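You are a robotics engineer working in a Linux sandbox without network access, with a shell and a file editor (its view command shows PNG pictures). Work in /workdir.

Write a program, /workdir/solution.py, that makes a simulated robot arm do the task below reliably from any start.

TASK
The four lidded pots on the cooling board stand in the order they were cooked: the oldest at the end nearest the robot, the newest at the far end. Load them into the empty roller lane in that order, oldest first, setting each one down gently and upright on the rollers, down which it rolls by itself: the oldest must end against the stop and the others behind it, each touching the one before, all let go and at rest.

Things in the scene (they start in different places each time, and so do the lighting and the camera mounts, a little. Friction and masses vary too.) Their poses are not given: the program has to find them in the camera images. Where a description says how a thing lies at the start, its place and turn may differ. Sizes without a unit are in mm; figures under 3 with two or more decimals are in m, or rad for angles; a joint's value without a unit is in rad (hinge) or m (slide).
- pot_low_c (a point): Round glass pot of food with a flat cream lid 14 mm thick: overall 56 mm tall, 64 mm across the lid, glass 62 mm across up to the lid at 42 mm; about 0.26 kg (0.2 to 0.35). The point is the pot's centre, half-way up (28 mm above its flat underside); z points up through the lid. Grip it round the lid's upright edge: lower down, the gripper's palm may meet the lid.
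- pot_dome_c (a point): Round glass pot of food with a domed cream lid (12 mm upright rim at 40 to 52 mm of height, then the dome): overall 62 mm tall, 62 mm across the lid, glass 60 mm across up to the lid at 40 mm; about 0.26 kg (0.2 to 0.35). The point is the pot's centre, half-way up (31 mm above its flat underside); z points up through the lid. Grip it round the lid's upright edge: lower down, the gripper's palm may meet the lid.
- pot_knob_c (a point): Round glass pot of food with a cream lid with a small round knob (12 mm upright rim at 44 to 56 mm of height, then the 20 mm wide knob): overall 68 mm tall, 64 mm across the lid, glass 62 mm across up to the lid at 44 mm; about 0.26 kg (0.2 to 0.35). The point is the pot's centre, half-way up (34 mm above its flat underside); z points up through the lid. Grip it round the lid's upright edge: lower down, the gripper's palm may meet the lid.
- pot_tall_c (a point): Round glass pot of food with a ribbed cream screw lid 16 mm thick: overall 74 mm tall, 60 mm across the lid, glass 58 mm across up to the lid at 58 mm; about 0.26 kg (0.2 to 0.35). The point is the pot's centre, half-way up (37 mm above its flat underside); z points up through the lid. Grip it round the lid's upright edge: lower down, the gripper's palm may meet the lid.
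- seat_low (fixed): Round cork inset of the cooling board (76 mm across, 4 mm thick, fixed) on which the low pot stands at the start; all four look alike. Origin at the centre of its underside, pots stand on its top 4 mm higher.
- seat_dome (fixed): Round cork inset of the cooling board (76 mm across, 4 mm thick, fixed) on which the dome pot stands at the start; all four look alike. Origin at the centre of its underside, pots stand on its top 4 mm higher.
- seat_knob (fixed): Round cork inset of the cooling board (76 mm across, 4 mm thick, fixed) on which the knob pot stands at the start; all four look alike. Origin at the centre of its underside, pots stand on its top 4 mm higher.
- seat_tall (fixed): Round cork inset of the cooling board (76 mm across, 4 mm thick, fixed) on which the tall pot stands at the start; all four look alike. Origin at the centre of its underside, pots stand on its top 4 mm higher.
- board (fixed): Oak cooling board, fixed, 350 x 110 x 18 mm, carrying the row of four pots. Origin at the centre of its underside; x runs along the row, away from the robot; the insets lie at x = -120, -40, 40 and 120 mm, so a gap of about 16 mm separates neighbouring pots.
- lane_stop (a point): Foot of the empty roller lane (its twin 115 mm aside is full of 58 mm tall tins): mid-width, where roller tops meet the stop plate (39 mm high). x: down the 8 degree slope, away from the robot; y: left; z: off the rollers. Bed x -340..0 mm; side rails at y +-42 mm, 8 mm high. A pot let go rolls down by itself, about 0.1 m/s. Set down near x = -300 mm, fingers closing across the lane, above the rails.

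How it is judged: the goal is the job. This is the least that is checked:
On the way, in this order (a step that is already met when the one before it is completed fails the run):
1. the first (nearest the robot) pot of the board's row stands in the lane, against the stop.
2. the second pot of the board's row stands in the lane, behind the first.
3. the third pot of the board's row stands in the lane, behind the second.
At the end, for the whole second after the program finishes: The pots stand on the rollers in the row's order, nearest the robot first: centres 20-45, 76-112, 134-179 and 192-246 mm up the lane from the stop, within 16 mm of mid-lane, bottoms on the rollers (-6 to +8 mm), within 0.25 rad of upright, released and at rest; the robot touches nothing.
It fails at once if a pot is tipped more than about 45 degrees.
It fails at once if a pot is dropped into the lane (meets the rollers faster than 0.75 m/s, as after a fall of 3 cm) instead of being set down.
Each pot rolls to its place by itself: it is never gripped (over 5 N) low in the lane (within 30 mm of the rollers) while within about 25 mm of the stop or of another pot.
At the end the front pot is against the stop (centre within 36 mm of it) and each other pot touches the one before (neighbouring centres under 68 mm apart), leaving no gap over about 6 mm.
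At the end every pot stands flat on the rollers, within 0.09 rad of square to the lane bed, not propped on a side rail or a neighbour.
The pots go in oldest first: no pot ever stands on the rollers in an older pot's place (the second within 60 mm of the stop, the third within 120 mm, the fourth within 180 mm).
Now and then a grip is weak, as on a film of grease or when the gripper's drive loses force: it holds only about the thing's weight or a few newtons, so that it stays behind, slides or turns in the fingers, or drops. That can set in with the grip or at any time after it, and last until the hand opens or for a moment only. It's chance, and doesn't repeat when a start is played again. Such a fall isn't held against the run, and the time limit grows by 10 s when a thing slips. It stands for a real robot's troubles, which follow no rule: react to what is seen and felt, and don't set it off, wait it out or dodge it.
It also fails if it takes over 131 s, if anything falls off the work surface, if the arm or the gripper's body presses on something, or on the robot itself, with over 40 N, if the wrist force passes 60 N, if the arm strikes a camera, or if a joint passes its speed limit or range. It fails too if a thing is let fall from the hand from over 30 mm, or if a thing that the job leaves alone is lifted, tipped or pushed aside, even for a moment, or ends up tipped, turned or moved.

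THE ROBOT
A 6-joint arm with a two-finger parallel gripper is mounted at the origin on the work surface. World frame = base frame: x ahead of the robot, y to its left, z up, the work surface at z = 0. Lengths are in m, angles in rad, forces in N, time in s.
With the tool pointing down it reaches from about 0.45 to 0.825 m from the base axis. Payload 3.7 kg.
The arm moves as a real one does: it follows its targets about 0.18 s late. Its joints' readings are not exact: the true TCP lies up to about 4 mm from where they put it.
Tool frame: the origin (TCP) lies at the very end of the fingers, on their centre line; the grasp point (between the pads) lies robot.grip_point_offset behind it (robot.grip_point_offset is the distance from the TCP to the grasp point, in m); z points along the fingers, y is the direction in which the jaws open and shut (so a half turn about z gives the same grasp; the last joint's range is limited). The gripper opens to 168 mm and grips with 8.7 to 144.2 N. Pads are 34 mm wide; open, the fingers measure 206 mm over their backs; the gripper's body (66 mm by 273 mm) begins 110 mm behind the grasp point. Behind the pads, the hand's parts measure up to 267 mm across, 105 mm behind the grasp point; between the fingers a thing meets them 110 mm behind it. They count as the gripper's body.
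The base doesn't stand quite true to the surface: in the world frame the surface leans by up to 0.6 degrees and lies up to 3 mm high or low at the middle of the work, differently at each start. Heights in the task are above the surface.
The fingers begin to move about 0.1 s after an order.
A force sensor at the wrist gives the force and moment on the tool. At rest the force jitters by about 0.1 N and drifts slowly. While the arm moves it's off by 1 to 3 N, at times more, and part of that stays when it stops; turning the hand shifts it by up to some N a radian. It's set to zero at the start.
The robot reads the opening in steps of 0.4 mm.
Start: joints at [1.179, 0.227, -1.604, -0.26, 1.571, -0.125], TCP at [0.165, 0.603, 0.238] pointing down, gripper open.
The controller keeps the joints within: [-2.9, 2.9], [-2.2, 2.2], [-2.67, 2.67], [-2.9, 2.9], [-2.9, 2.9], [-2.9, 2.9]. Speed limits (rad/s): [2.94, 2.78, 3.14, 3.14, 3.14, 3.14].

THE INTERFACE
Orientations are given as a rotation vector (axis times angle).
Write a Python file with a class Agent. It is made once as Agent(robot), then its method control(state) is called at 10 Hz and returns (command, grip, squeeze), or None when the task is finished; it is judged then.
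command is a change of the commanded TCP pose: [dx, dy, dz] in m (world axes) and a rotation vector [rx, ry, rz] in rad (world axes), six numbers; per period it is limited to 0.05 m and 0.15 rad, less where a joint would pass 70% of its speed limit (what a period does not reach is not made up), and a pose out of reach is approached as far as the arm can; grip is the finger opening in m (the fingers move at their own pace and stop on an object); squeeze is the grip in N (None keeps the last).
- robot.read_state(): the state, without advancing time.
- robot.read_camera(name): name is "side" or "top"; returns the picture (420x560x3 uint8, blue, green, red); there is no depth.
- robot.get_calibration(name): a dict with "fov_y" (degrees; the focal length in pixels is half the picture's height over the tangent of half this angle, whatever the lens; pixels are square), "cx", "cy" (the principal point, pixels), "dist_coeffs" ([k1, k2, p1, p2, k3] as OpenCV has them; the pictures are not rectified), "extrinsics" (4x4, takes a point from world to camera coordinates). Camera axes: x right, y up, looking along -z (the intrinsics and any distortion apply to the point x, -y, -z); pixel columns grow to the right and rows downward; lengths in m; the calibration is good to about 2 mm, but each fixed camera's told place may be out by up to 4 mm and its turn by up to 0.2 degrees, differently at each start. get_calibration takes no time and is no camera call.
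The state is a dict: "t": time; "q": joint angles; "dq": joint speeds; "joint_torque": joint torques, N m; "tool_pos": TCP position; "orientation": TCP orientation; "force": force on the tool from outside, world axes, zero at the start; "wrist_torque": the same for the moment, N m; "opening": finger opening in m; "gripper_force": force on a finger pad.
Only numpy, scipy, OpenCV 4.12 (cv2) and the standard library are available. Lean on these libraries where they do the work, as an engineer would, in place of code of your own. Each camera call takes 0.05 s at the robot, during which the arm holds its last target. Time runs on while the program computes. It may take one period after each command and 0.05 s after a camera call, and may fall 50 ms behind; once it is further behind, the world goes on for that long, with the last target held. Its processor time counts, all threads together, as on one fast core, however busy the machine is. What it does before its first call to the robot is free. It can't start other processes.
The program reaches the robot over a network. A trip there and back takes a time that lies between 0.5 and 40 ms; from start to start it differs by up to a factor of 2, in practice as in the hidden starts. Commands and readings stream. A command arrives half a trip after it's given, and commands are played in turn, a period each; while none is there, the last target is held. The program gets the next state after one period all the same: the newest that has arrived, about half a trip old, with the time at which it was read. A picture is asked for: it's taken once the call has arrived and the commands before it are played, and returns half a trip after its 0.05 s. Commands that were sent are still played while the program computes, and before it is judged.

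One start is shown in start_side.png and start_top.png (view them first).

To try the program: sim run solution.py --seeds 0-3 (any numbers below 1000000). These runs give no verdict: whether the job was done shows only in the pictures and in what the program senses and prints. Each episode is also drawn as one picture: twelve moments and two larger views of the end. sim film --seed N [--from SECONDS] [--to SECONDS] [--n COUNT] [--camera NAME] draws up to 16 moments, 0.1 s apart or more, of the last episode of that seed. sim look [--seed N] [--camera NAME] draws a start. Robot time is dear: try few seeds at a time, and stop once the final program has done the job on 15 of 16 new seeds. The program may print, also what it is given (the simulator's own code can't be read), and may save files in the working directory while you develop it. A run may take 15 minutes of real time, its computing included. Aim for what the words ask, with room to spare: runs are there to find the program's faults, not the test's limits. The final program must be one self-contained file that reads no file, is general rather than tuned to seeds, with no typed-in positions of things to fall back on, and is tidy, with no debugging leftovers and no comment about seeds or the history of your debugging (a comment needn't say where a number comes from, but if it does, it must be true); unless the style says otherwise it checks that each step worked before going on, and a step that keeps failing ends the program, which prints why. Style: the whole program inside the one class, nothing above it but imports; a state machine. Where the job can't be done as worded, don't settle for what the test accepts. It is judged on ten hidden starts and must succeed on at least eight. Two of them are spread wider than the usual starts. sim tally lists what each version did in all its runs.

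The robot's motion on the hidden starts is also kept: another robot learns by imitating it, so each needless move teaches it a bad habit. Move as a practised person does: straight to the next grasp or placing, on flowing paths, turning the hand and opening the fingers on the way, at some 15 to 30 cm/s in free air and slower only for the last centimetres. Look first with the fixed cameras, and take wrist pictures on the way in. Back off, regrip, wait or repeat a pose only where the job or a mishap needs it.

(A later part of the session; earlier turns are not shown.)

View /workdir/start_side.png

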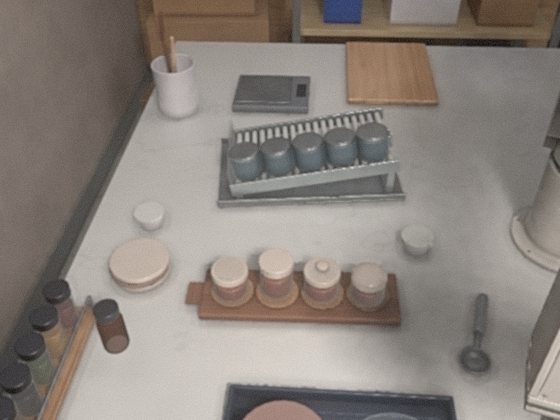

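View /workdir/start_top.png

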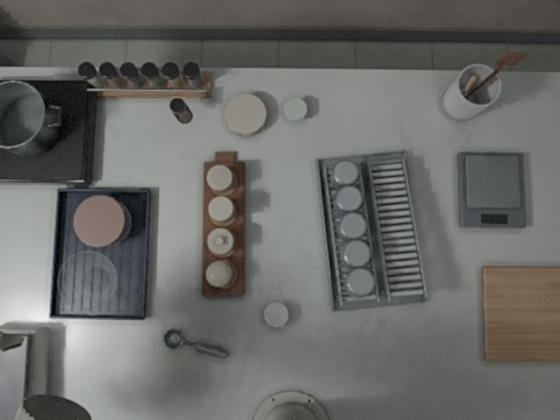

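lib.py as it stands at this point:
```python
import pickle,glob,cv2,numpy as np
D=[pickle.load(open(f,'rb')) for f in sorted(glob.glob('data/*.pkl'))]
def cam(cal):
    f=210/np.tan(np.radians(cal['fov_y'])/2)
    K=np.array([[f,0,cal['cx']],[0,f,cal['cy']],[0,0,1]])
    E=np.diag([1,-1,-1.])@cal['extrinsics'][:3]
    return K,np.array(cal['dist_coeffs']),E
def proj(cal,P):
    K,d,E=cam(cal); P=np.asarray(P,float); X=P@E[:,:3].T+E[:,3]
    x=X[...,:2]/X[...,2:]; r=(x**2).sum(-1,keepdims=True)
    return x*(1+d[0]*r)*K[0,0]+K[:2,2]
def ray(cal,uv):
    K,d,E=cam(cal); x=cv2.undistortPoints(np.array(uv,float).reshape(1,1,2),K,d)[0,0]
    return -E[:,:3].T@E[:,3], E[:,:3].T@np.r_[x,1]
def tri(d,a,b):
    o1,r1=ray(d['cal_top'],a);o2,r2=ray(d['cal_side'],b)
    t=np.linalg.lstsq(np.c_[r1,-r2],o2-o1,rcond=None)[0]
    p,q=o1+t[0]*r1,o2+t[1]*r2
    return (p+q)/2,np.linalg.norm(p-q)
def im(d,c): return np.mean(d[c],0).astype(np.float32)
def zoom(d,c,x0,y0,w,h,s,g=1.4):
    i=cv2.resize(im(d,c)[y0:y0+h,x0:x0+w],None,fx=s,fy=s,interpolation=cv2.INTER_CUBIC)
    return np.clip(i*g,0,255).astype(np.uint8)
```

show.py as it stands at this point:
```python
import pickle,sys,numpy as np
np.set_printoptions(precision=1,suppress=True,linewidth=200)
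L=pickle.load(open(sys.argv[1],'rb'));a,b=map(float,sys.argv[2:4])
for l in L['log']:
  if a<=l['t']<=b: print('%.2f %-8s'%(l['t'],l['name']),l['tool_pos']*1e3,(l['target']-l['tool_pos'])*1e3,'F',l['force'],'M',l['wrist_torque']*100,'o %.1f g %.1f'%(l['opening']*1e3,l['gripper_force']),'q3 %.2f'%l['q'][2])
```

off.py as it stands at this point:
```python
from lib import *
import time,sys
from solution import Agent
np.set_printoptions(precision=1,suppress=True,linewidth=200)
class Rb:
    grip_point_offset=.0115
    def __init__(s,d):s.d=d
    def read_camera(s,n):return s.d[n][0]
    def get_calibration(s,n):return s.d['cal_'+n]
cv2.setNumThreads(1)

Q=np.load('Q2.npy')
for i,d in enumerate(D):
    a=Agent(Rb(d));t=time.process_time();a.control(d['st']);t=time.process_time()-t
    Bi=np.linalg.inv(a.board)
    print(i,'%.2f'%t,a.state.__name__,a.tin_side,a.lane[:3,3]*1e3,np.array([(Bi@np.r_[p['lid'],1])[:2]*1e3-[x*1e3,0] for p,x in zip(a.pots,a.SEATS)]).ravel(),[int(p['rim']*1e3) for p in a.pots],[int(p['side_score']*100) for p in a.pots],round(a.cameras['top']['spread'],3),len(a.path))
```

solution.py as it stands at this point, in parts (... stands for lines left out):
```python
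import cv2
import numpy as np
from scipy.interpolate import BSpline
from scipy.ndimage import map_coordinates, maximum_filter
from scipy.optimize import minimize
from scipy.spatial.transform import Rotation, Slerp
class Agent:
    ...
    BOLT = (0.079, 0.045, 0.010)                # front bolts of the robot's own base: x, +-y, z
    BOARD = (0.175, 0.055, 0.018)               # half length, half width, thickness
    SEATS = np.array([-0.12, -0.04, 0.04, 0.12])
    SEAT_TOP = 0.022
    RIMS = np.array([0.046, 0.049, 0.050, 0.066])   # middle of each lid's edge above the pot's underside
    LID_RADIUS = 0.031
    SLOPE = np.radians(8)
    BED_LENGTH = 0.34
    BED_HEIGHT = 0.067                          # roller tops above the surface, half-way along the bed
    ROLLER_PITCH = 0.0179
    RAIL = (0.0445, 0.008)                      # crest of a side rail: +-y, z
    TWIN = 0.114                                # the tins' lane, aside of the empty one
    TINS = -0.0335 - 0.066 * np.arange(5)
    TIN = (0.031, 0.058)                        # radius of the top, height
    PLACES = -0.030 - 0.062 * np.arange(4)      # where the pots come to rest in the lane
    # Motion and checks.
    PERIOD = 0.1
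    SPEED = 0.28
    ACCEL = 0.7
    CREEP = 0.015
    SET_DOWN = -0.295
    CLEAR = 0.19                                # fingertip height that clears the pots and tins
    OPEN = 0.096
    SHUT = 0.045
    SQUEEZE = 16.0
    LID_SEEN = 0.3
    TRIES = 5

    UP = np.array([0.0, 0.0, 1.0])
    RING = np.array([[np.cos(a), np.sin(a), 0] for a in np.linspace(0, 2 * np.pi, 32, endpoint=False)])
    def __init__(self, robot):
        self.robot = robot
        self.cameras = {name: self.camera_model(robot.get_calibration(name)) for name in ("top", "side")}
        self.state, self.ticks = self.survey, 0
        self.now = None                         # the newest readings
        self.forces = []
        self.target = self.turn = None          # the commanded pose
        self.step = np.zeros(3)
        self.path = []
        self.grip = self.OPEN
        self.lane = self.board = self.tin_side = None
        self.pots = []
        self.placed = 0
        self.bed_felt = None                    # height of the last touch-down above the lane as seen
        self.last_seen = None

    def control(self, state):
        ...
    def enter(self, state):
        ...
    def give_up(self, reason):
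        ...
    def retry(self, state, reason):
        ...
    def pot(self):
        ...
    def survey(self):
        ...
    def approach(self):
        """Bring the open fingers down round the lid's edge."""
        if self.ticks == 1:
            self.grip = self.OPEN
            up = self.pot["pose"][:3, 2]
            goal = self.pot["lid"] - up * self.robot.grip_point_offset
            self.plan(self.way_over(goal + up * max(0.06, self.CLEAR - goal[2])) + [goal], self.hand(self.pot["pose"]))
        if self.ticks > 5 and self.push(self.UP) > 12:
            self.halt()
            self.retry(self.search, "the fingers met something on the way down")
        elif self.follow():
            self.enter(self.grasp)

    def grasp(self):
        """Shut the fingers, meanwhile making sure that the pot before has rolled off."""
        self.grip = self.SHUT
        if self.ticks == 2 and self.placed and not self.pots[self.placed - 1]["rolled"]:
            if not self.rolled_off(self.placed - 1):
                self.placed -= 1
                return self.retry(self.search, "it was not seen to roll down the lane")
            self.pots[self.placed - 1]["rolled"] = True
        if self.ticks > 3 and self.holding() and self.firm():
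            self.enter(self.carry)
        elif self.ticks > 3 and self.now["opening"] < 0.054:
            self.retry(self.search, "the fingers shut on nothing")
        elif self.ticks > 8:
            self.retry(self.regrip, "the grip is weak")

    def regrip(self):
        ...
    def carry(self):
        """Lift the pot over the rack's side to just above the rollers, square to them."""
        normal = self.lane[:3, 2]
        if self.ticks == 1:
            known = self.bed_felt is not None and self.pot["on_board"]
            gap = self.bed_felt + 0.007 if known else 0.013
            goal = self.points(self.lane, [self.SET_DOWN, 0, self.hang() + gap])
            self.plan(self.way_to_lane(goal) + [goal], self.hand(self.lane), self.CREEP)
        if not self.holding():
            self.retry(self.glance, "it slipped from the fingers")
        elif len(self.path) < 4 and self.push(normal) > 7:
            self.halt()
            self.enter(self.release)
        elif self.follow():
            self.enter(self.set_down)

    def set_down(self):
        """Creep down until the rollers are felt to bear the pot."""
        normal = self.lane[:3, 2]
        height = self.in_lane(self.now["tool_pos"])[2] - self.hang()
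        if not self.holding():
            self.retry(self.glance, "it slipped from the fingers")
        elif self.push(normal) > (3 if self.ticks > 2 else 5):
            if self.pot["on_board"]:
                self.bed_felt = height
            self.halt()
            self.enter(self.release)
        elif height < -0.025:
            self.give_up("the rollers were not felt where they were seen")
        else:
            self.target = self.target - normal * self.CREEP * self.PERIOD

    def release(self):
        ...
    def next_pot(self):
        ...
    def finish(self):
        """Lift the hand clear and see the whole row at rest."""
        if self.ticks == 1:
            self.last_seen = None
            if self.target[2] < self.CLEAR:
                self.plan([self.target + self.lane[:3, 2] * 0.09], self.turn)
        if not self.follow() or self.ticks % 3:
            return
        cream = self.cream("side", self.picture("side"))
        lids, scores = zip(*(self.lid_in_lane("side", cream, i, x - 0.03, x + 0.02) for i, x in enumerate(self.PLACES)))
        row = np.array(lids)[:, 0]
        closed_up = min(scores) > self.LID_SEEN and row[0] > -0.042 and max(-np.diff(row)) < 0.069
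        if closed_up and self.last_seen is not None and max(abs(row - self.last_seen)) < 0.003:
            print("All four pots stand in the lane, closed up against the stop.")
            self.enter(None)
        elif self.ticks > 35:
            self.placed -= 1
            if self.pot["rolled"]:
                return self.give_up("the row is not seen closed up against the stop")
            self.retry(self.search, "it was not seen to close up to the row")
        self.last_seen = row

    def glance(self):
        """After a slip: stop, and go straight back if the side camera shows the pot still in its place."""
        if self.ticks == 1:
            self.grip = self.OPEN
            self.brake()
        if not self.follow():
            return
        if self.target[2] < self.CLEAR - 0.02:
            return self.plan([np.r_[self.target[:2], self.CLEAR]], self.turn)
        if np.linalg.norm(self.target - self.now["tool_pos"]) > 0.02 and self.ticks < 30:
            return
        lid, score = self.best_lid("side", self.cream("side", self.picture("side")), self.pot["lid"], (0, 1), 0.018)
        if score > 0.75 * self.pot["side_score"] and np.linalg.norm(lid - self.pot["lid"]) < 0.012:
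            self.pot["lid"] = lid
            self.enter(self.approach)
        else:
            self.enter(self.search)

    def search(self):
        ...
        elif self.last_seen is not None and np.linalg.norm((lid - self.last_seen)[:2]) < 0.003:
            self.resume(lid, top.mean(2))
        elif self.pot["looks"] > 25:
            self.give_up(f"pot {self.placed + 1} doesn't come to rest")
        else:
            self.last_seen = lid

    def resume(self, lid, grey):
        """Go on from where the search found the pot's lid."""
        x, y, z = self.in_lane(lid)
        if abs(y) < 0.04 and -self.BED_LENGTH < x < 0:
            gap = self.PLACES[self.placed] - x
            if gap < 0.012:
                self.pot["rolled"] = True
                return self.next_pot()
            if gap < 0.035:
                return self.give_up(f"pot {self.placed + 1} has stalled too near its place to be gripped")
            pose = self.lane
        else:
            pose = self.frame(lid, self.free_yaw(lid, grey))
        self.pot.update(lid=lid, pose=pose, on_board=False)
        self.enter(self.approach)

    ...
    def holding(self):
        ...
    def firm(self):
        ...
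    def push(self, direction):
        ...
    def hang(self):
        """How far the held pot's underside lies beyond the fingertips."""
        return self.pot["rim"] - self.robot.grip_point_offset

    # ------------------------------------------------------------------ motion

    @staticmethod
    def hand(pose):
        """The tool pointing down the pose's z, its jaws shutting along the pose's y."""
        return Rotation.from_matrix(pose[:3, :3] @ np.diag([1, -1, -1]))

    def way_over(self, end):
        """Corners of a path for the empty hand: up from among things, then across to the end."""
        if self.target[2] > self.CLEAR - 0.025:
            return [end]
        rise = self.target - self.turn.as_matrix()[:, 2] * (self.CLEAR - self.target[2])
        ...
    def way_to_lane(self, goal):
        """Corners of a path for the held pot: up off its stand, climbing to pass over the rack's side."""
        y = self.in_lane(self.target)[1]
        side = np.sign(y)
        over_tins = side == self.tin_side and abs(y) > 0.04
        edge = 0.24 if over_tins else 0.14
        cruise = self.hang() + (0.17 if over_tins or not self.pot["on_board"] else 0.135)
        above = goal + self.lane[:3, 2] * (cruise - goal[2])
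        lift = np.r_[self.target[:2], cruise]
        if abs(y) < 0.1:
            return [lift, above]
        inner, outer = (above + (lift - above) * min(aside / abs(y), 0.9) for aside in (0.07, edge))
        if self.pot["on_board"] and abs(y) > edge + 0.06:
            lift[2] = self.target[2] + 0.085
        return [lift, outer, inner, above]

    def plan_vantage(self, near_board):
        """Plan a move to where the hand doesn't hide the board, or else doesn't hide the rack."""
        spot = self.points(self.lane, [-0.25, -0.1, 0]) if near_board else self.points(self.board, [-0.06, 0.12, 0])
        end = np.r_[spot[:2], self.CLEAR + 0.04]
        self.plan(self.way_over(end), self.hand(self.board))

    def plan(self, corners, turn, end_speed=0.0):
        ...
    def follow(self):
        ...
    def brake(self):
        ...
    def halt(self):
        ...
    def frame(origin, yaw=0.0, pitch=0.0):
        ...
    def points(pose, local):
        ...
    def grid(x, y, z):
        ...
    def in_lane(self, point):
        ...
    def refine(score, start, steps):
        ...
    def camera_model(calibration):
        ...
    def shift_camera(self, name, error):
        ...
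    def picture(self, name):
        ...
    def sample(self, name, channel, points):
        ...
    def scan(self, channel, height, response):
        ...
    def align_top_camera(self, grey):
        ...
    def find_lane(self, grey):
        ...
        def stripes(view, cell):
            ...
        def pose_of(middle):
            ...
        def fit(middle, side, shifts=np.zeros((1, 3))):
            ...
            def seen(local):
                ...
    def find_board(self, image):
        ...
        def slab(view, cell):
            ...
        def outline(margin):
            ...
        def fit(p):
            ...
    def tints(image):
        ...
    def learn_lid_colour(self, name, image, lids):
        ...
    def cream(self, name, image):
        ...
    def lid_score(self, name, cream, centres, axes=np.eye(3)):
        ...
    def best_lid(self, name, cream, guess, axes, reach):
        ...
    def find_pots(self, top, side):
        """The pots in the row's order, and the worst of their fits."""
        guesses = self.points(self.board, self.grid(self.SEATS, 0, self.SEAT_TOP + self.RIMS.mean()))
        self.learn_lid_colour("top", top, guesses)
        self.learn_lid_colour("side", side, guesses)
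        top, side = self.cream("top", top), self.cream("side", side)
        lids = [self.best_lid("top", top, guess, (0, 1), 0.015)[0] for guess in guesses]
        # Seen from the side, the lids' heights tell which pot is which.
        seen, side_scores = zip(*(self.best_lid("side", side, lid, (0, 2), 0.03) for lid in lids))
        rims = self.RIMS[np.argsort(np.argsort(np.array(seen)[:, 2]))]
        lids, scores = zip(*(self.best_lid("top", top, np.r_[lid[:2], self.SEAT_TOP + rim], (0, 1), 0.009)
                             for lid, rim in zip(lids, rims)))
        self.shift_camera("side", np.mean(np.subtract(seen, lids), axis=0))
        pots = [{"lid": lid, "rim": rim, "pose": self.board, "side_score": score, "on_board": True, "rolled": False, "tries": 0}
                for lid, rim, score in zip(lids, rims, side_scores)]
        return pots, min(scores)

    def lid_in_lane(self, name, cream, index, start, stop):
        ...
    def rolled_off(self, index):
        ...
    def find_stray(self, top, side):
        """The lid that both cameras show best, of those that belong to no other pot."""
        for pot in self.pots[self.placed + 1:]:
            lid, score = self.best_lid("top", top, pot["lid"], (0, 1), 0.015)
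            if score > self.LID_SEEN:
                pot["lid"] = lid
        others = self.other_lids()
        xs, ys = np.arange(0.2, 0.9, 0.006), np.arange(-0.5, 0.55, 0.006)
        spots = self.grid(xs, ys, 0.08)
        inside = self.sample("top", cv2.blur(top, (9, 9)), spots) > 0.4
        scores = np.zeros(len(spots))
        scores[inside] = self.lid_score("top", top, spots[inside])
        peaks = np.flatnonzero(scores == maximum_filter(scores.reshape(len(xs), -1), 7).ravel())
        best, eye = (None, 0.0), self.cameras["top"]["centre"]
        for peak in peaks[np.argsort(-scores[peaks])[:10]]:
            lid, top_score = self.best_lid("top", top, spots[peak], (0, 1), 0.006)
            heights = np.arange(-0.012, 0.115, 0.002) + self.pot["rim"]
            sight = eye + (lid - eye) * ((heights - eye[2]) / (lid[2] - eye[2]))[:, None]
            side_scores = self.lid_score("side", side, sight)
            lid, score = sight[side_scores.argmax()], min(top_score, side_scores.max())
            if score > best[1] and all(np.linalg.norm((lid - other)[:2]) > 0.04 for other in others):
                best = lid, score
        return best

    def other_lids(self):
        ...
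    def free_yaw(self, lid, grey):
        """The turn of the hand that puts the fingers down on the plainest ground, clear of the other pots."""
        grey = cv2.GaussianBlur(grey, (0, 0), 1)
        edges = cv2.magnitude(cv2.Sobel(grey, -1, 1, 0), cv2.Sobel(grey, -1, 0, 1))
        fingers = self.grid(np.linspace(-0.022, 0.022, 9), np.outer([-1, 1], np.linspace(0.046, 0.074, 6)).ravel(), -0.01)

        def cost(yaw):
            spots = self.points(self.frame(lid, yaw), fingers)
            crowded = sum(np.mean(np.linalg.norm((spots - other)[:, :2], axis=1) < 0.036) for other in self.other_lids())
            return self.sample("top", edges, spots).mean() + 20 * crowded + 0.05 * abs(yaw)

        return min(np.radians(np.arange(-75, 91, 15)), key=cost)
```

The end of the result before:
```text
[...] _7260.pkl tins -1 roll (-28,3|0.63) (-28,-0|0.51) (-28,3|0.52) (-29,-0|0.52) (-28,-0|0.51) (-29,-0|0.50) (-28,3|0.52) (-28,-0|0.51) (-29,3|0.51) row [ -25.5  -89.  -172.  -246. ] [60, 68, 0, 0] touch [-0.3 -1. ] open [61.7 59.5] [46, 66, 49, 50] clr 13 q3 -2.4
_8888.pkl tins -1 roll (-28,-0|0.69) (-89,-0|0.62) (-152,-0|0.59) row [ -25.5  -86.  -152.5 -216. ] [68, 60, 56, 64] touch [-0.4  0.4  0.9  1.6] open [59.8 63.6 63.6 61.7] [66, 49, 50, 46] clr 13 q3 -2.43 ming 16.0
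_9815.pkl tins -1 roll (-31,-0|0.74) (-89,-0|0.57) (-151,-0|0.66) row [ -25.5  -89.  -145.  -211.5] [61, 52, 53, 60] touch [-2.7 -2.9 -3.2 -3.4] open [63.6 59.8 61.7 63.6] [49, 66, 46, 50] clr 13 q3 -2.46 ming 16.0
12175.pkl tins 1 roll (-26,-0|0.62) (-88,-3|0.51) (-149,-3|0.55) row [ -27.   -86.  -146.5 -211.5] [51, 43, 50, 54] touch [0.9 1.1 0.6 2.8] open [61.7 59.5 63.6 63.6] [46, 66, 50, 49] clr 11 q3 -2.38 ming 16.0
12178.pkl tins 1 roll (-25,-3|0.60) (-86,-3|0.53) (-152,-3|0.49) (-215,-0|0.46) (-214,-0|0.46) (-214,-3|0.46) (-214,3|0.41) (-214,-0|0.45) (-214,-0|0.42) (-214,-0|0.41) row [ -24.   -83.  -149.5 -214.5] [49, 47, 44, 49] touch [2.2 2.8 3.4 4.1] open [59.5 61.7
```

```bash
cd /workdir; cat > kin.py <<'E'
import pickle,glob,numpy as np
from scipy.spatial.transform import Rotation as R
from scipy.optimize import least_squares
G=[l for f in glob.glob('logs/*') for l in pickle.load(open(f,'rb'))['log']]
q=np.array([l['q'] for l in G]);p=np.array([l['tool_pos'] for l in G]);z=R.from_rotvec([l['orientation'] for l in G]).as_matrix()[:,:,2]
c,s=np.cos(q[:,0]),np.sin(q[:,0])
rad=lambda v:v[:,0]*c+v[:,1]*s
a1=q[:,1];a2=a1-q[:,2];a3=a2+q[:,3]
A=np.vstack([np.c_[np.sin(a1),np.sin(a2),np.sin(a3),rad(z),1+0*c,0*c],np.c_[np.cos(a1),np.cos(a2),np.cos(a3),z[:,2],0*c,1+0*c]])
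b=np.r_[rad(p),p[:,2]];x=np.linalg.lstsq(A,b,rcond=None)[0];print(x,np.abs(A@x-b).max(),np.median(-p[:,0]*s+p[:,1]*c))
l1,l2,l3,lt,r0,h=x
for Z in(.035,.058,.12,.19):
  for pitch in(0,.14,.25):
    for r in np.arange(.6,.2,-.002):
      u=np.sqrt(r*r-.078**2)+lt*np.sin(pitch)-l3*np.cos(pitch)-r0;w=Z+lt*np.cos(pitch)+l3*np.sin(pitch)-h
      if (u*u+w*w-l1*l1-l2*l2)/(2*l1*l2)<np.cos(2.64):break
    print(Z,pitch,round(r,3))
import lib
from solution import Agent
E
python3 kin.py; cat >> off.py <<'E'
    print('   r',[round(np.hypot(*p['lid'][:2]),3) for p in a.pots[::3]],round(np.hypot(*a.points(a.lane,[-.295,0,0])[:2]),3))
E
python3 off.py | grep ' r ' | tr '\n' ' '
```

```text
[ 3.34600000e-01  3.25740000e-01  2.30160000e-01  3.13390000e-01
 -9.60955587e-17  3.09580000e-01] 8.326672684688674e-16 0.07482784662952305
0.035 0 0.396
0.035 0.14 0.342
0.035 0.25 0.294
0.058 0 0.39
0.058 0.14 0.33
0.058 0.25 0.278
0.12 0 0.346
0.12 0.14 0.256
0.12 0.25 0.202
0.19 0 0.202
0.19 0.14 0.202
0.19 0.25 0.202
   r [np.float64(0.454), np.float64(0.673)] 0.394    r [np.float64(0.486), np.float64(0.688)] 0.507    r [np.float64(0.421), np.float64(0.62)] 0.467    r [np.float64(0.44), np.float64(0.661)] 0.454    r [np.float64(0.512), np.float64(0.712)] 0.523    r [np.float64(0.442), np.float64(0.63)] 0.379    r [np.float64(0.451), np.float64(0.643)] 0.396    r [np.float64(0.448), np.float64(0.661)] 0.483    r [np.float64(0.466), np.float64(0.704)] 0.515    r [np.float64(0.472), np.float64(0.697)] 0.538    r [np.float64(0.442), np.float64(0.648)] 0.411    r [np.float64(0.453), np.float64(0.633)] 0.45    r [np.float64(0.424), np.float64(0.608)] 0.384    r [np.float64(0.445), np.float64(0.66)] 0.416    r [np.float64(0.448), np.float64(0.683)] 0.489    r [np.float64(0.453), np.float64(0.644)] 0.453    r [np.float64(0.481), np.float64(0.674)] 0.447    r [np.float64(0.451), np.float64(0.678)] 0.469    r [np.float64(0.421), np.float64(0.603)] 0.368    r [np.float64(0.447), np.float64(0.643)]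 0.451    r [np.float64(0.463), np.float64(0.677)] 0.456    r [np.float64(0.461), np.float64(0.664)] 0.451    r [np.float64(0.423), np.float64(0.649)] 0.412    r [np.float64(0.446), np.float64(0.651)] 0.473
```

```bash
cd /workdir; python3 - <<'E'
s=open('solution.py').read()
def rep(a,b):
    global s
    assert s.count(a)==1,(s.count(a),a)
    s=s.replace(a,b)
rep('''            up = self.pot["pose"][:3, 2]
            goal = self.pot["lid"] - up * self.robot.grip_point_offset
            self.plan(self.way_over(goal + up * max(0.06, self.CLEAR - goal[2])) + [goal], self.hand(self.pot["pose"]))
        if self.ticks > 5 and self.push(self.UP) > 12:
            self.halt()
            self.retry(self.search, "the fingers met something on the way down")
''','''            turn = self.hand(self.pot["pose"], self.lean())
            goal = self.pot["lid"] + turn.apply([0, 0, self.robot.grip_point_offset])
            self.plan(self.way_over(goal + self.UP * max(0.07, self.CLEAR - goal[2])) + [goal], turn)
        if self.ticks > 5 and self.push(self.UP) > 12:
            self.halt()
            self.lost(self.pot["lid"], "the fingers met something on the way down")
''')
rep('''        self.grip = self.SHUT
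        if self.ticks == 2''','''        self.grip = self.SHUT
        if self.ticks <= 2 and self.push(self.UP) > 12:
            self.halt()
            return self.lost(self.pot["lid"], "the fingers met something on the way down")
        if self.ticks == 2''')
rep('''return self.retry(self.search, "it was not seen to roll down the lane")''','''return self.lost(self.lane[:3, 3], "it was not seen to roll down the lane")''')
rep('''self.retry(self.search, "the fingers shut on nothing")''','''self.lost(self.pot["lid"], "the fingers shut on nothing")''')
rep('''self.plan(self.way_to_lane(goal) + [goal], self.hand(self.lane), self.CREEP)
        if not self.holding():
            self.retry(self.glance, "it slipped from the fingers")''','''self.plan(self.way_to_lane(goal) + [goal], self.hand(self.lane, self.lean()), self.CREEP)
        if not self.holding():
            self.slipped()''')
rep('''        if not self.holding():
            self.retry(self.glance, "it slipped from the fingers")''','''        if not self.holding():
            self.slipped()''')
rep('''                self.bed_felt = height
''','''                self.bed_felt = min(height, 0.005 if self.bed_felt is None else self.bed_felt + 0.002)
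''')
rep('''        closed_up = min(scores) > self.LID_SEEN and row[0] > -0.042 and max(-np.diff(row)) < 0.069
        if closed_up and self.last_seen is not None and max(abs(row - self.last_seen)) < 0.003:''','''        # Touching lids merge in the picture, so a gap is told by the row's length.
        slack = (row[0] - row[-1]) - (self.PLACES[0] - self.PLACES[-1])
        closed_up = min(scores) > self.LID_SEEN and row[0] > self.PLACES[0] - 0.012 and slack < 0.01
        if closed_up and self.last_seen is not None and abs(row[-1] - self.last_seen) < 0.003:''')
rep('''            self.retry(self.search, "it was not seen to close up to the row")
        self.last_seen = row
''','''            self.lost(self.lane[:3, 3], "it was not seen to close up to the row")
        self.last_seen = row[-1]
''')
a=s.index('    def glance(self)');b=s.index('    def resume(')
s=s[:a]+'''    def slipped(self):
        """The pot has left the fingers: what follows depends on where that happened."""
        here = np.array(self.now["tool_pos"])
        x, y, z = self.in_lane(here)
        if abs(y) < 0.008 and abs(x - self.SET_DOWN) < 0.02 and z - self.hang() < 0.04:
            print(f"{self.now['t']:.1f} s, pot {self.placed + 1}: it slipped onto the rollers.")
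            self.halt()
            return self.enter(self.release)
        self.brake()
        if np.linalg.norm((here - self.pot["lid"])[:2]) < 0.04:
            self.retry(self.glance, "it slipped from the fingers as it was lifted")
        else:
            self.lost(here, "it slipped from the fingers on the way")

    def lost(self, near, reason):
        self.lost_near = near
        self.retry(self.search, reason)

    def glance(self):
        """Stop, and go straight back if the side camera shows the pot still where it stood."""
        self.grip = self.OPEN
        if not self.follow():
            return
        if self.target[2] < self.CLEAR - 0.025:
            self.plan([np.r_[self.target[:2], self.CLEAR]], self.turn)
        elif np.linalg.norm(self.target - self.now["tool_pos"]) < 0.02 or self.ticks > 30:
            lid, score = self.best_lid("side", self.cream("side", self.picture("side")), self.pot["lid"], (0, 1), 0.018)
            if score > 0.5 and np.linalg.norm(lid - self.pot["lid"]) < 0.012:
                self.pot["lid"] = lid
                self.enter(self.approach)
            else:
                self.lost_near = self.pot["lid"]
                self.enter(self.search)

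    def search(self):
        """Take the hand out of the cameras' way and find the pot wherever it has come to rest."""
        if self.ticks == 1:
            self.grip, self.last_seen, self.looks = self.OPEN, None, 0
            self.pot["rolled"] = False
        if not self.follow():
            return
        if self.lost_near is not None:
            self.plan_vantage(self.lost_near)
            self.lost_near = None
            self.follow()
            return
        if self.ticks % 2:
            return
        top = self.picture("top")
        lid, score = self.find_stray(self.cream("top", top), self.cream("side", self.picture("side")))
        self.looks += 1
        if score < self.LID_SEEN:
            if self.looks == 3:
                self.lost_near = self.points(self.lane, [self.SET_DOWN, -self.TWIN, 0])
            elif self.looks > 6:
                self.give_up(f"pot {self.placed + 1} is not seen standing upright anywhere")
        elif self.last_seen is not None and np.linalg.norm((lid - self.last_seen)[:2]) < 0.003:
            self.resume(lid, top.mean(2))
        elif self.looks > 25:
            self.give_up(f"pot {self.placed + 1} doesn't come to rest")
        else:
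            self.last_seen = lid

'''+s[b:]
rep('''        self.last_seen = None

    def control''','''        self.start_view = None                  # the cream things that the top camera showed at the start
        self.lost_near = self.last_seen = None
        self.looks = 0

    def control''')
rep('''        x, y, z = self.in_lane(lid)
''','''        x, y, _ = self.in_lane(lid)
''')
rep('''    def hand(pose):
        """The tool pointing down the pose's z, its jaws shutting along the pose's y."""
        return Rotation.from_matrix(pose[:3, :3] @ np.diag([1, -1, -1]))
''','''    def hand(pose, lean=0.0):
        """The tool pointing down the pose's z, but for a lean about its y, along which the jaws shut."""
        return Rotation.from_matrix(pose[:3, :3]) * Rotation.from_euler("YX", [lean, np.pi])

    def lean(self):
        """The hand leans outward to take a pot that stands too near the base for an upright hand."""
        if self.pot["pose"] is self.lane:
            return 0.0
        return np.clip(3.5 * (self.NEAR - np.linalg.norm(self.pot["lid"][:2])), 0, 0.35)
''')
rep('''    OPEN = 0.096
''','''    NEAR = 0.415                                # least distance from the base for an upright hand
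    OPEN = 0.096
''')
rep('''        cruise = self.hang() + (0.17 if over_tins or not self.pot["on_board"] else 0.135)
''','''        cruise = self.hang() + (0.17 if over_tins or not self.pot["on_board"] else 0.135)
        cruise = max(cruise, self.target[2] + 0.04)
''')
a=s.index('    def plan_vantage');b=s.index('    def plan(')
s=s[:a]+'''    def plan_vantage(self, near):
        """Plan a move past a spot, away from the side camera, until the hand no longer hides it from above."""
        eye = self.cameras["top"]["centre"]
        y = eye[1] + (near[1] - 0.1 - eye[1]) / 1.5 - 0.137
        end = np.array([np.clip(self.target[0], 0.42, 0.55), min(y, self.target[1]), self.CLEAR + 0.04])
        self.plan(self.way_over(end), self.hand(np.eye(4)))

'''+s[b:]
rep('''        lids = [self.best_lid("top", top, guess''','''        self.start_view = top
        lids = [self.best_lid("top", top, guess''')
rep('''"side_score": score, ''','''"seat": lid, ''')
rep('''for lid, rim, score in zip(lids, rims, side_scores)]
        return pots, min(scores)''','''for lid, rim in zip(lids, rims)]
        return pots, min(scores + side_scores)''')
rep('''            heights = np.arange(-0.012, 0.115, 0.002)''','''            if self.lid_score("top", self.start_view, lid[None])[0] > 0.7 * top_score \\
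                    and all(np.linalg.norm((lid - pot["seat"])[:2]) > 0.03 for pot in self.pots):
                continue
            heights = np.arange(-0.012, 0.16, 0.002)''')
rep('''"""The lid that both cameras show best, of those that belong to no other pot."""''','''"""The lid that both cameras show best, leaving out the other pots and what was there from the start."""''')
rep('''        return min(np.radians(np.arange(-75, 91, 15)), key=cost)''','''        yaws = np.radians(np.arange(-75, 91, 15))
        if np.linalg.norm(lid[:2]) < self.NEAR:
            yaws = yaws[abs(yaws - np.arctan2(lid[1], lid[0])) < 0.7]
        return min(yaws, key=cost)''')
open('solution.py','w').write(s)

w=open('wrap.txt').read()
w=w.replace('''        s.L['log'].append(''','''        if out is not None and s.state.__name__ in('carry','set_down'):
            k=(s.placed,s.pot['tries'])
            if s.state.__name__=='carry': s.c0=st['t']-0.1*s.ticks if s.ticks==1 else s.c0
            if k in INJ and INJ[k]<=st['t']-s.c0<INJ[k]+0.35:
                if not getattr(s,'w',None): s.w=st['opening']+0.003
                out=(out[0],s.w,out[2])
            else: s.w=None
        s.L['log'].append(''')
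open('wrap.txt','w').write(w)
E
sed -i "s/,\[int(p\['side_score'\]\*100) for p in a.pots\]//" off.py
mk(){ (cat solution.py; echo "INJ=$1"; cat wrap.txt) > $2; }
mv logs/* old/
mk "{(0,0):0.0,(1,0):0.45,(2,0):1.0,(3,0):2.3}" dev.py; sim run dev.py --seeds 3-4 | grep -v printed;
```

```text
seed 3: ran (43.3 s, 0.22 s of it while the program computed)
  peaks (forces smoothed over 0.04 s; joint_speed as a share of its limit): {'wrist_N': 21.11, 'joint_speed': 0.37}
    4.0 s, pot 1: it slipped from the fingers as it was lifted.
    13.8 s, pot 2: it slipped from the fingers on the way.
    26.6 s, pot 3: it slipped from the fingers on the way.
    All four pots stand in the lane, closed up against the stop.
    /workdir/logs/1799225076_20749.pkl approach@0.0 grasp@3.0 carry@3.4 glance@4.0 approach@4.9 grasp@6.2 carry@6.7 set_down@8.7 release@9.8 approach@10.1 grasp@12.3 carry@12.8 search@13.8 approach@15.7 grasp@17.9 carry@18.4 set_down@20.8 release@22.0 approach@22.3 grasp@24.6 carry@25.1 search@26.6 approach@28.3 grasp@30.4 carry@30.8 set_down@33.2 release@34.4 approach@34.6 grasp@37.1 carry@37.6 set_down@39.8 release@40.3 finish@40.3 None@41.7
seed 4: ran (21.47 s, 0.42 s of it while the program computed)
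  peaks (forces smoothed over 0.04 s; joint_speed as a share of its limit): {'wrist_N': 12.81, 'joint_speed': 0.25}
    4.0 s, pot 1: it slipped from the fingers as it was lifted.
    14.4 s, pot 2: it slipped from the fingers on the way.
    Stopped with 1 of 4 pots loaded: pot 2 is not seen standing upright anywhere.
    /workdir/logs/1799225076_20750.pkl approach@0.0 grasp@3.0 carry@3.4 glance@4.0 approach@4.8 grasp@6.0 carry@6.4 set_down@9.2 release@9.8 approach@10.0 grasp@12.8 carry@13.3 search@14.4 None@19.8
seed 3 drawn, picture: /workdir/pics/film_35_3.png
seed 4 drawn, picture: /workdir/pics/film_35_4.png
2 run
```

View /workdir/pics/film_35_4.png

View /workdir/pics/film_35_3.png

```bash
cd /workdir; python3 show.py logs/*20750.pkl 3.2 7;python3 show.py logs/*20750.pkl 13.2 15; python3 show.py logs/*20749.pkl 39.5 41
```

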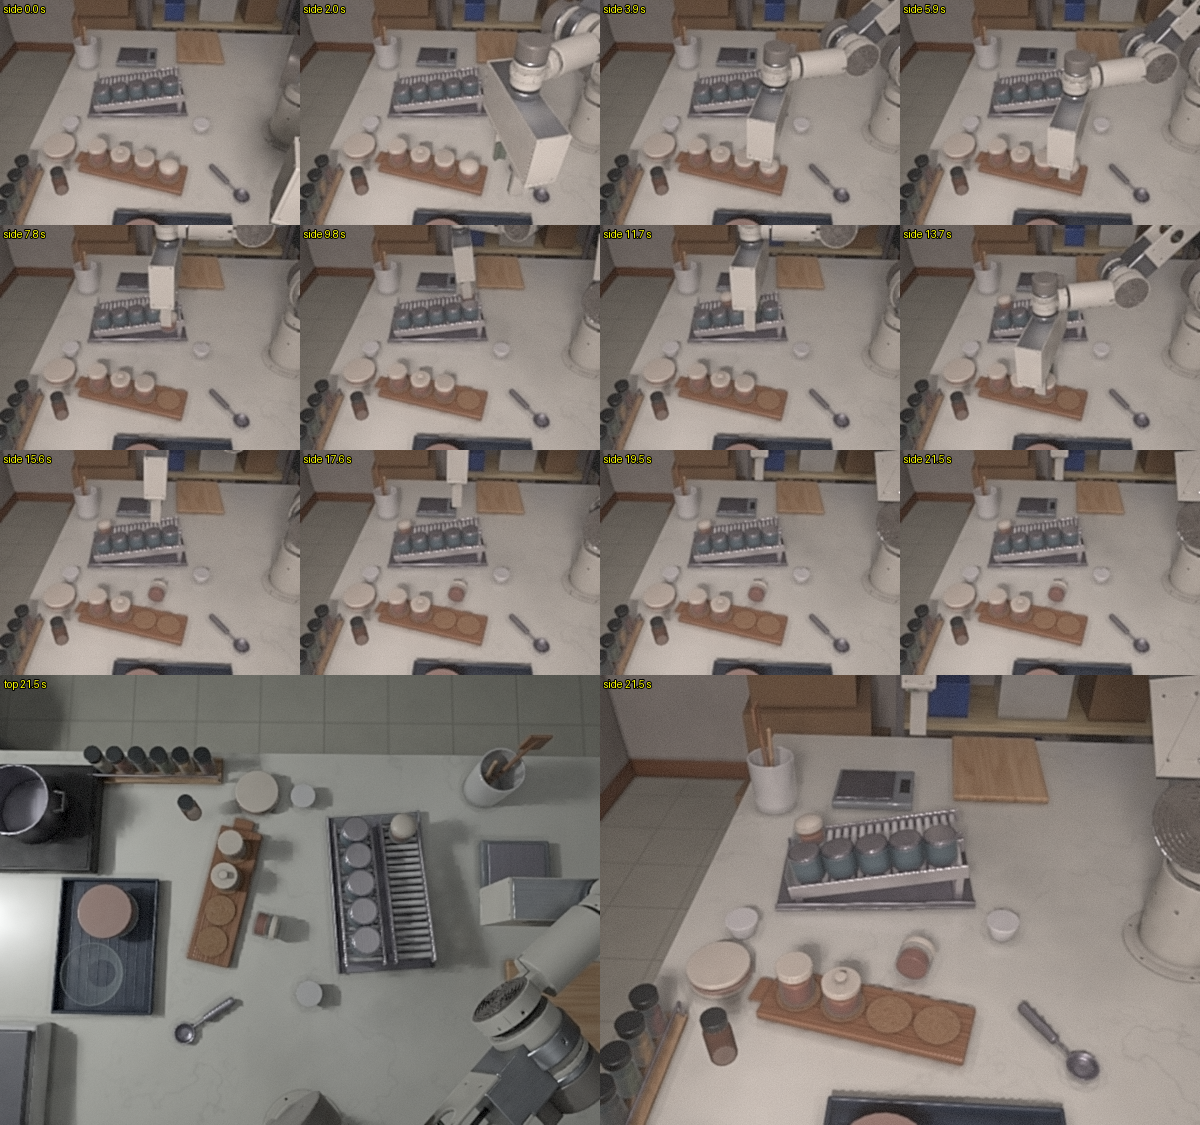

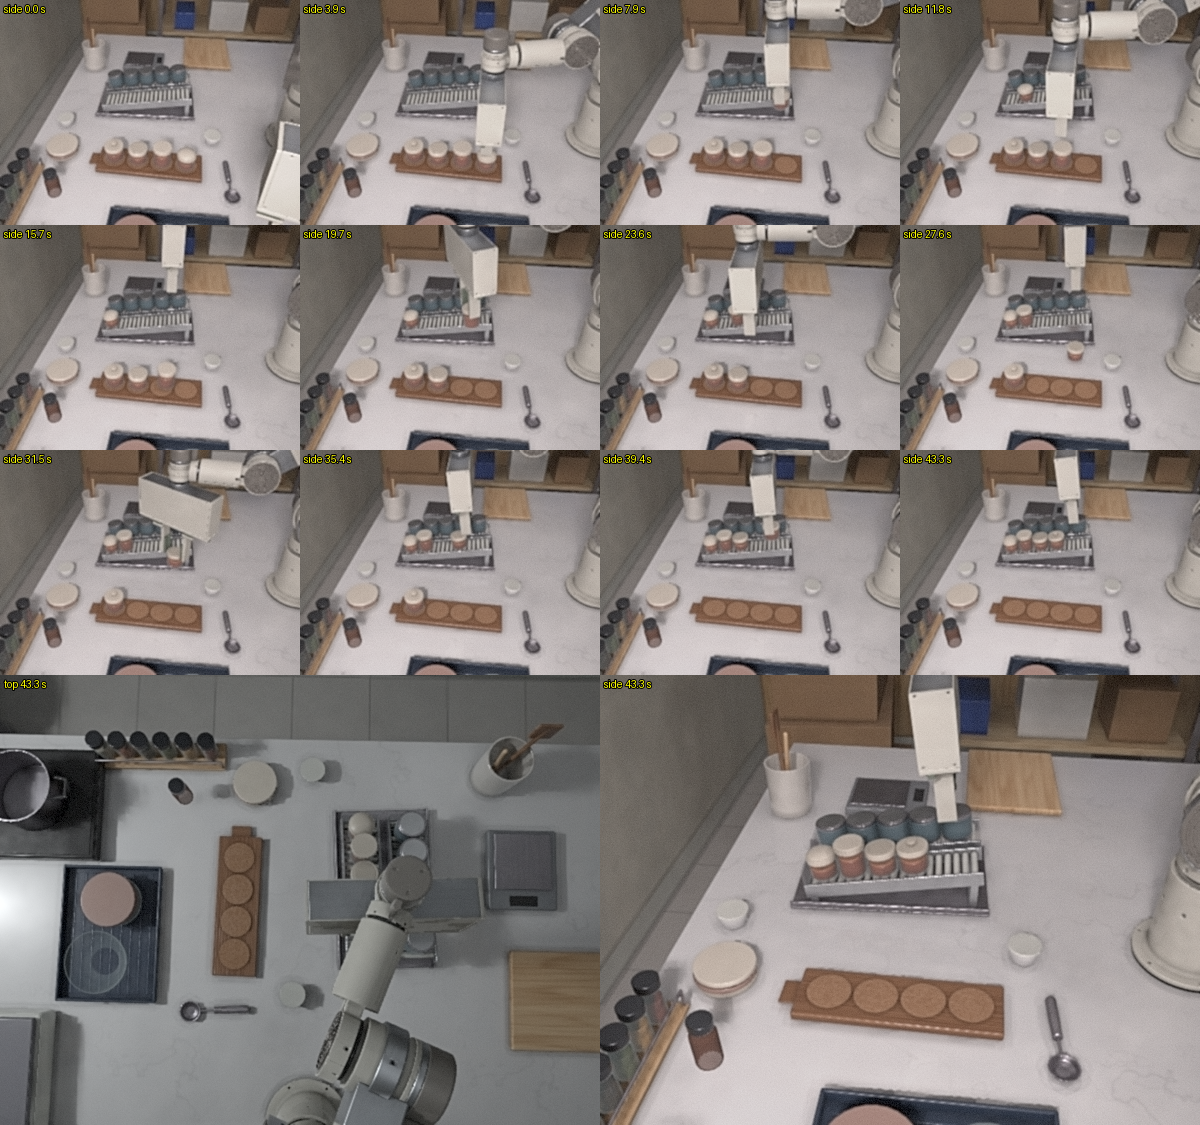

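```text
3.26 grasp    [455.1 236.1  58.4] [-0.6 -0.2 -1.9] F [ 1.2  1.7 -0.3] M [ 6.3 -1.3 -2.5] o 76.7 g 0.0 q3 -2.26
3.36 carry    [455.4 236.1  58.4] [-0.8 -0.3  1.6] F [-0.6 -4.3  3.9] M [-81.   43.9  -1.2] o 61.7 g 19.7 q3 -2.26
3.46 carry    [455.5 236.1  58.3] [-0.9 -1.1 12.1] F [-1.5  0.7  8.9] M [-24.1  75.2  -0.7] o 61.7 g 16.0 q3 -2.26
3.56 carry    [454.6 235.8  58.1] [ 0.2 -4.5 29.3] F [ 1.5  1.9 -0.1] M [ 7.5 -7.5 -0.3] o 64.0 g 0.0 q3 -2.26
3.66 carry    [452.4 235.1  60.6] [  2.9 -14.   48.8] F [ 0.3  3.2 -3.6] M [21.1 -3.9 -2.6] o 64.7 g 0.3 q3 -2.26
3.76 carry    [452.3 234.1  71.1] [  3.8 -31.   59.4] F [ 0.5  4.1 -1.9] M [36.8 -5.5 -2.3] o 64.7 g 0.3 q3 -2.25
3.86 carry    [453.  229.5  87.9] [  4.2 -48.9  59.1] F [ 0.1  2.9 -1. ] M [23.1 -1.8 -1.7] o 59.5 g 0.0 q3 -2.24
3.96 glance   [454.6 219.  108.8] [  3.3 -51.9  48. ] F [-0.2  2.7 -1.5] M [25.5 -0.2 -3. ] o 47.9 g 0.0 q3 -2.22
4.06 glance   [456.8 202.1 129.7] [  1.4 -40.7  31.2] F [-0.3  2.2 -0.4] M [11.  -1.1 -1.2] o 45.3 g 0.0 q3 -2.21
4.16 glance   [458.9 183.8 146.7] [ -0.7 -22.4  14.2] F [-0.  -1.3  1.2] M [-10.   -3.8  -0.9] o 50.5 g 0.0 q3 -2.20
4.26 glance   [459.7 170.5 157.2] [-1.6 -9.1  7.2] F [ 0.8 -0.2  0.1] M [-14.1  -3.9  -1.1] o 64.7 g 0.0 q3 -2.20
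4.36 glance   [459.4 164.2 161.1] [-1.3 -2.8 13.2] F [0.7 0.9 0.8] M [-7.4 -4.7 -2.5] o 80.0 g 0.0 q3 -2.20
4.46 glance   [457.8 162.7 161.3] [ 0.4 -1.3 21.7] F [ 0.6  1.6 -1.2] M [ 5.  -3.2 -1.9] o 93.1 g 0.0 q3 -2.19
4.56 glance   [456.6 162.4 164.6] [ 1.5 -1.  23.6] F [ 0.2  2.9 -2.5] M [ 7.9 -1.5 -2.1] o 95.7 g 0.0 q3 -2.18
4.66 glance   [457.5 162.4 173.7] [ 0.6 -1.  16.3] F [ 1.9  2.2 -0.7] M [ 7.6 -3.4 -1.9] o 96.1 g 0.0 q3 -2.17
4.76 approach [458.7 162.3 183. ] [-0.8  2.6  6.9] F [1.1 1.  1.5] M [ 6.  -4.3 -1.7] o 96.1 g 0.0 q3 -2.15
4.93 approach [458.6 161.9 189.7] [-1.7 13.3 -1.3] F [0.6 1.9 0.7] M [ 4.7 -1.9 -1.7] o 96.1 g 0.0 q3 -2.14
5.03 approach [458.3 162.4 190.1] [-2.8 28.8 -8.3] F [ 0.5  1.2 -0.5] M [-5.7 -4.1 -1.7] o 96.1 g 0.0 q3 -2.14
5.13 approach [457.9 166.8 190.1] [ -3.9  41.3 -25.5] F [0.7 1.  0.1] M [-11.5  -0.3  -2.1] o 96.1 g 0.0 q3 -2.13
5.23 approach [457.6 177.5 187.9] [ -4.6  41.7 -46.9] F [ 1.2 -0.   0. ] M [-9.2 -1.  -1.6] o 96.1 g 0.0 q3 -2.13
5.33 approach [457.9 193.  180.7] [ -5.3  31.8 -61.6] F [1.  1.  2.5] M [ 7.  -4.1 -2.2] o 96.1 g 0.0 q3 -2.13
5.43 approach [456.7 208.2 164.3] [ -4.4  19.5 -64.3] F [-0.4  2.9  0.3] M [19.5 -2.9 -1.7] o 96.1 g 0.0 q3 -2.15
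5.53 approach [454.7 219.1 142.3] [ -2.5  10.  -57.9] F [ 0.7  3.2 -1.5] M [19.5 -1.1 -1.7] o 96.1 g 0.0 q3 -2.18
5.63 approach [453.2 225.4 120.4] [ -1.    4.2 -48.1] F [ 1.3  3.  -0.3] M [15.3 -1.9 -1.6] o 96.1 g 0.0 q3 -2.21
5.73 approach [452.3 228.7 101.2] [ -0.1   1.1 -37.7] F [1.7 1.6 0.4] M [11.4 -1.2 -0.7] o 96.1 g 0.0 q3 -2.23
5.83 approach [451.8 230.4  85.5] [  0.4  -0.5 -27.2] F [ 0.5  1.1 -0.5] M [ 8.8 -3.9 -0.6] o 96.1 g 0.0 q3 -2.24
5.93 approach [451.4 231.1  73.1] [  0.7  -1.2 -16.6] F [ 0.2  1.5 -1.3] M [ 6.5 -1.8 -2.1] o 96.1 g 0.0 q3 -2.26
6.03 grasp    [451.2 231.3  64.2] [ 1.  -1.4 -7.7] F [ 1.   1.6 -1.3] M [ 9.4 -3.3 -3.3] o 96.1 g 0.0 q3 -2.26
6.13 grasp    [451.1 231.1  59.1] [ 1.  -1.2 -2.6] F [ 0.5  2.  -1.4] M [ 4.9 -2.1 -1.5] o 96.1 g 0.0 q3 -2.27
6.23 grasp    [451.6 231.1  57.7] [ 0.5 -1.2 -1.2] F [ 0.7  1.6 -0.2] M [ 5.9 -1.6 -1.8] o 90.9 g 0.0 q3 -2.27
6.33 grasp    [452.3 231.1  58.1] [-0.2 -1.2 -1.6] F [0.2 1.4 0.6] M [ 3.9 -0.6 -0.6] o 76.7 g 0.0 q3 -2.27
6.43 carry    [452.7 230.9  58.2] [-0.5 -1.1  1.7] F [-0.9 -3.8  1.9] M [-75.1  33.8  -0. ] o 61.7 g 19.8 q3 -2.27
6.53 carry    [452.8 230.8  58.2] [-0.6 -1.7 12. ] F [-1.   3.   5.2] M [49.8 38.6 -0.7] o 61.7 g 16.0 q3 -2.27
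6.63 carry    [452.3 230.4  58.2] [ 0.1 -4.8 28.8] F [2.7 2.3 4. ] M [ 39.2 -54.8  -1.7] o 61.7 g 16.0 q3 -2.27
6.73 carry    [449.5 228.9  60.1] [  3.4 -13.1  48.8] F [-0.2  2.9 -5.2] M [ 5.2  7.6 -1.8] o 61.7 g 16.0 q3 -2.27
6.83 carry    [449.4 227.4  70.1] [  4.4 -29.1  60. ] F [ 1.1  3.1 -4.6] M [18.3 -3.3 -1.5] o 61.7 g 16.0 q3 -2.26
6.93 carry    [450.3 222.9  86.8] [  4.8 -46.8  60. ] F [ 2.2  5.1 -2.7] M [27.3 -1.7 -1.2] o 61.7 g 16.0 q3 -2.25
13.22 grasp    [532.4 213.1  61.3] [-0.7 -0.3 -1.8] F [-1.2  7.   2. ] M [18.3 45.4 -0.9] o 64.0 g 5.2 q3 -2.05
13.32 carry    [532.6 213.   61.3] [-0.9 -0.3  1.5] F [-1.4  1.5  6.5] M [-19.7  56.1  -2.7] o 63.6 g 16.0 q3 -2.05
13.42 carry    [532.7 213.1  61.3] [-1.  -1.  11.5] F [-2.   1.2  8.3] M [-25.6  70.9  -2. ] o 63.6 g 16.0 q3 -2.05
13.52 carry    [532.2 213.   61.3] [-0.9 -3.9 27.8] F [2.5 2.3 2.5] M [ 24.5 -43.3  -2.4] o 63.6 g 16.0 q3 -2.05
13.62 carry    [529.4 212.3  63.1] [  0.9 -11.7  47.6] F [-0.4  2.5 -5.2] M [ 6.2  5.5 -3. ] o 63.6 g 16.0 q3 -2.05
13.72 carry    [529.  211.5  73.1] [ -0.6 -27.   59.4] F [ 0.2  2.8 -4.1] M [19.6 -4.5 -2.5] o 63.6 g 16.0 q3 -2.04
13.82 carry    [529.1 207.7  89.6] [ -3.1 -44.1  60.2] F [ 1.3  2.5 -4. ] M [24.8 -5.  -1.6] o 63.6 g 16.0 q3 -2.03
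13.92 carry    [528.9 198.7 110.3] [ -5.7 -58.8  52.7] F [ 0.9  3.2 -1.1] M [24.4 -5.3 -1.8] o 65.8 g 0.0 q3 -2.02
14.02 carry    [528.4 183.5 131.7] [ -8.1 -68.9  41.1] F [-0.7  3.3  2.4] M [19.7 -3.1 -0.8] o 66.6 g 0.0 q3 -2.02
14.12 carry    [526.8 163.4 149.7] [ -9.6 -74.8  30.8] F [2.2 4.1 0.5] M [14.6 -3.4 -1.5] o 66.6 g 0.0 q3 -2.01
14.22 carry    [524.3 140.1 163.3] [-10.1 -77.7  23.9] F [0.7 2.2 0.4] M [12.1 -5.  -2.4] o 66.6 g 0.0 q3 -2.01
14.32 carry    [521.4 115.  173.4] [-10.3 -79.2  19.8] F [ 0.2  2.1 -0.5] M [ 7.8 -7.  -2.7] o 61.3 g 0.0 q3 -2.01
14.42 search   [518.2  89.4 181.4] [ -9.  -69.4  15.4] F [1.7 1.4 1.2] M [ 6.8 -7.8 -2.3] o 48.6 g 0.0 q3 -2.01
14.52 search   [515.2  63.5 188.2] [ -6.7 -50.1  10.1] F [ 0.7 -0.1  1.7] M [  0.2 -11.7  -1.6] o 45.3 g 0.0 q3 -2.00
14.62 search   [512.7  40.  193.8] [ -4.3 -29.9   5.1] F [0.6 0.4 2. ] M [-13.7 -12.5  -2.1] o 50.5 g 0.0 q3 -2.00
14.72 search   [510.7  24.1 197.4] [ -2.2 -23.8   3.5] F [ 0.4  0.6 -0.4] M [-17.3 -11.9  -1.5] o 64.7 g 0.0 q3 -2.00
14.82 search   [509.4  16.  198.9] [ -0.9 -32.1   5.2] F [0.3 0.9 0.1] M [  1.5 -12.5  -0.9] o 80.0 g 0.0 q3 -1.99
14.92 search   [508.7  10.1 199.5] [ -0.2 -49.    9.3] F [ 1.5  2.8 -0.7] M [ 20.4 -14.6  -2.1] o 93.1 g 0.0 q3 -1.99
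39.56 carry    [ 454.6 -115.5  161. ] [-11.3  -9.7 -28.9] F [-0.4 -1.2 -3.6] M [-14.5 -38.4   1.2] o 63.6 g 16.0 q3 -2.08
39.66 carry    [ 449.4 -120.9  151.2] [ -6.5  -4.3 -22.2] F [-0.6 -1.1 -3.9] M [ -7.8 -43.4   0.9] o 63.6 g 16.0 q3 -2.11
39.76 set_down [ 446.2 -123.2  142.2] [ -3.6  -2.1 -14.6] F [-0.8 -1.3 -3.2] M [ -2.3 -46.3  -1.3] o 63.6 g 16.0 q3 -2.13
39.86 set_down [ 444.4 -123.9  135.2] [-2.  -1.4 -9.1] F [-0.9 -0.8 -4.5] M [  1.6 -49.6  -0.3] o 63.6 g 16.0 q3 -2.15
39.96 set_down [ 443.5 -124.1  131. ] [-1.3 -1.2 -6.4] F [-0.2 -1.1 -3.9] M [  3.5 -51.   -1. ] o 63.6 g 16.0 q3 -2.16
40.06 set_down [ 443.5 -124.5  129.1] [-1.5 -0.8 -6. ] F [ 0.1 -0.7 -0.6] M [  2.9 -37.9  -0.9] o 65.8 g 0.0 q3 -2.16
40.16 set_down [ 443.4 -124.8  127.6] [-1.6 -0.5 -6. ] F [-0.2 -1.3 -0.4] M [  2.4 -36.4  -0.1] o 66.6 g 0.0 q3 -2.17
40.26 finish   [ 442.9 -124.9  125.8] [0.5 0.  3.3] F [ 0.  -0.1 -0.2] M [  2.7 -38.3  -0.2] o 66.6 g 0.0 q3 -2.17
40.36 finish   [ 442.4 -124.9  124. ] [ 2.4  0.1 15. ] F [-0.1 -1.2 -1. ] M [  0.  -40.1  -0.7] o 61.3 g 0.0 q3 -2.17
40.46 finish   [ 441.6 -124.5  123.9] [ 5.5 -0.2 31.6] F [-0.2 -0.8 -1.8] M [  4.7 -36.2  -1.6] o 62.1 g 0.0 q3 -2.17
40.56 finish   [ 442.1 -124.5  129.4] [ 7.5 -0.1 44.2] F [-1.3 -1.3 -1.7] M [  1.5 -38.1   0.9] o 76.3 g 0.0 q3 -2.16
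40.66 finish   [ 444.4 -124.7  141. ] [ 7.3  0.2 47.5] F [ 0.1 -0.9 -1.1] M [  1.7 -39.3   0.1] o 91.3 g 0.0 q3 -2.13
40.76 finish   [ 447.1 -124.9  156.6] [ 6.2  0.5 43.5] F [-0.8 -0.7 -1. ] M [  3.7 -38.2  -0.5] o 95.4 g 0.0 q3 -2.10
40.86 finish   [ 450.1 -125.2  173.4] [ 4.4  0.8 34.9] F [0.1 0.6 0.9] M [  1.7 -38.3  -0.7] o 95.7 g 0.0 q3 -2.06
40.96 finish   [ 452.3 -125.2  188.1] [ 2.9  0.9 25.1] F [ 0.8 -0.8  1.1] M [  2.  -37.7   1.4] o 96.1 g 0.0 q3 -2.02
```

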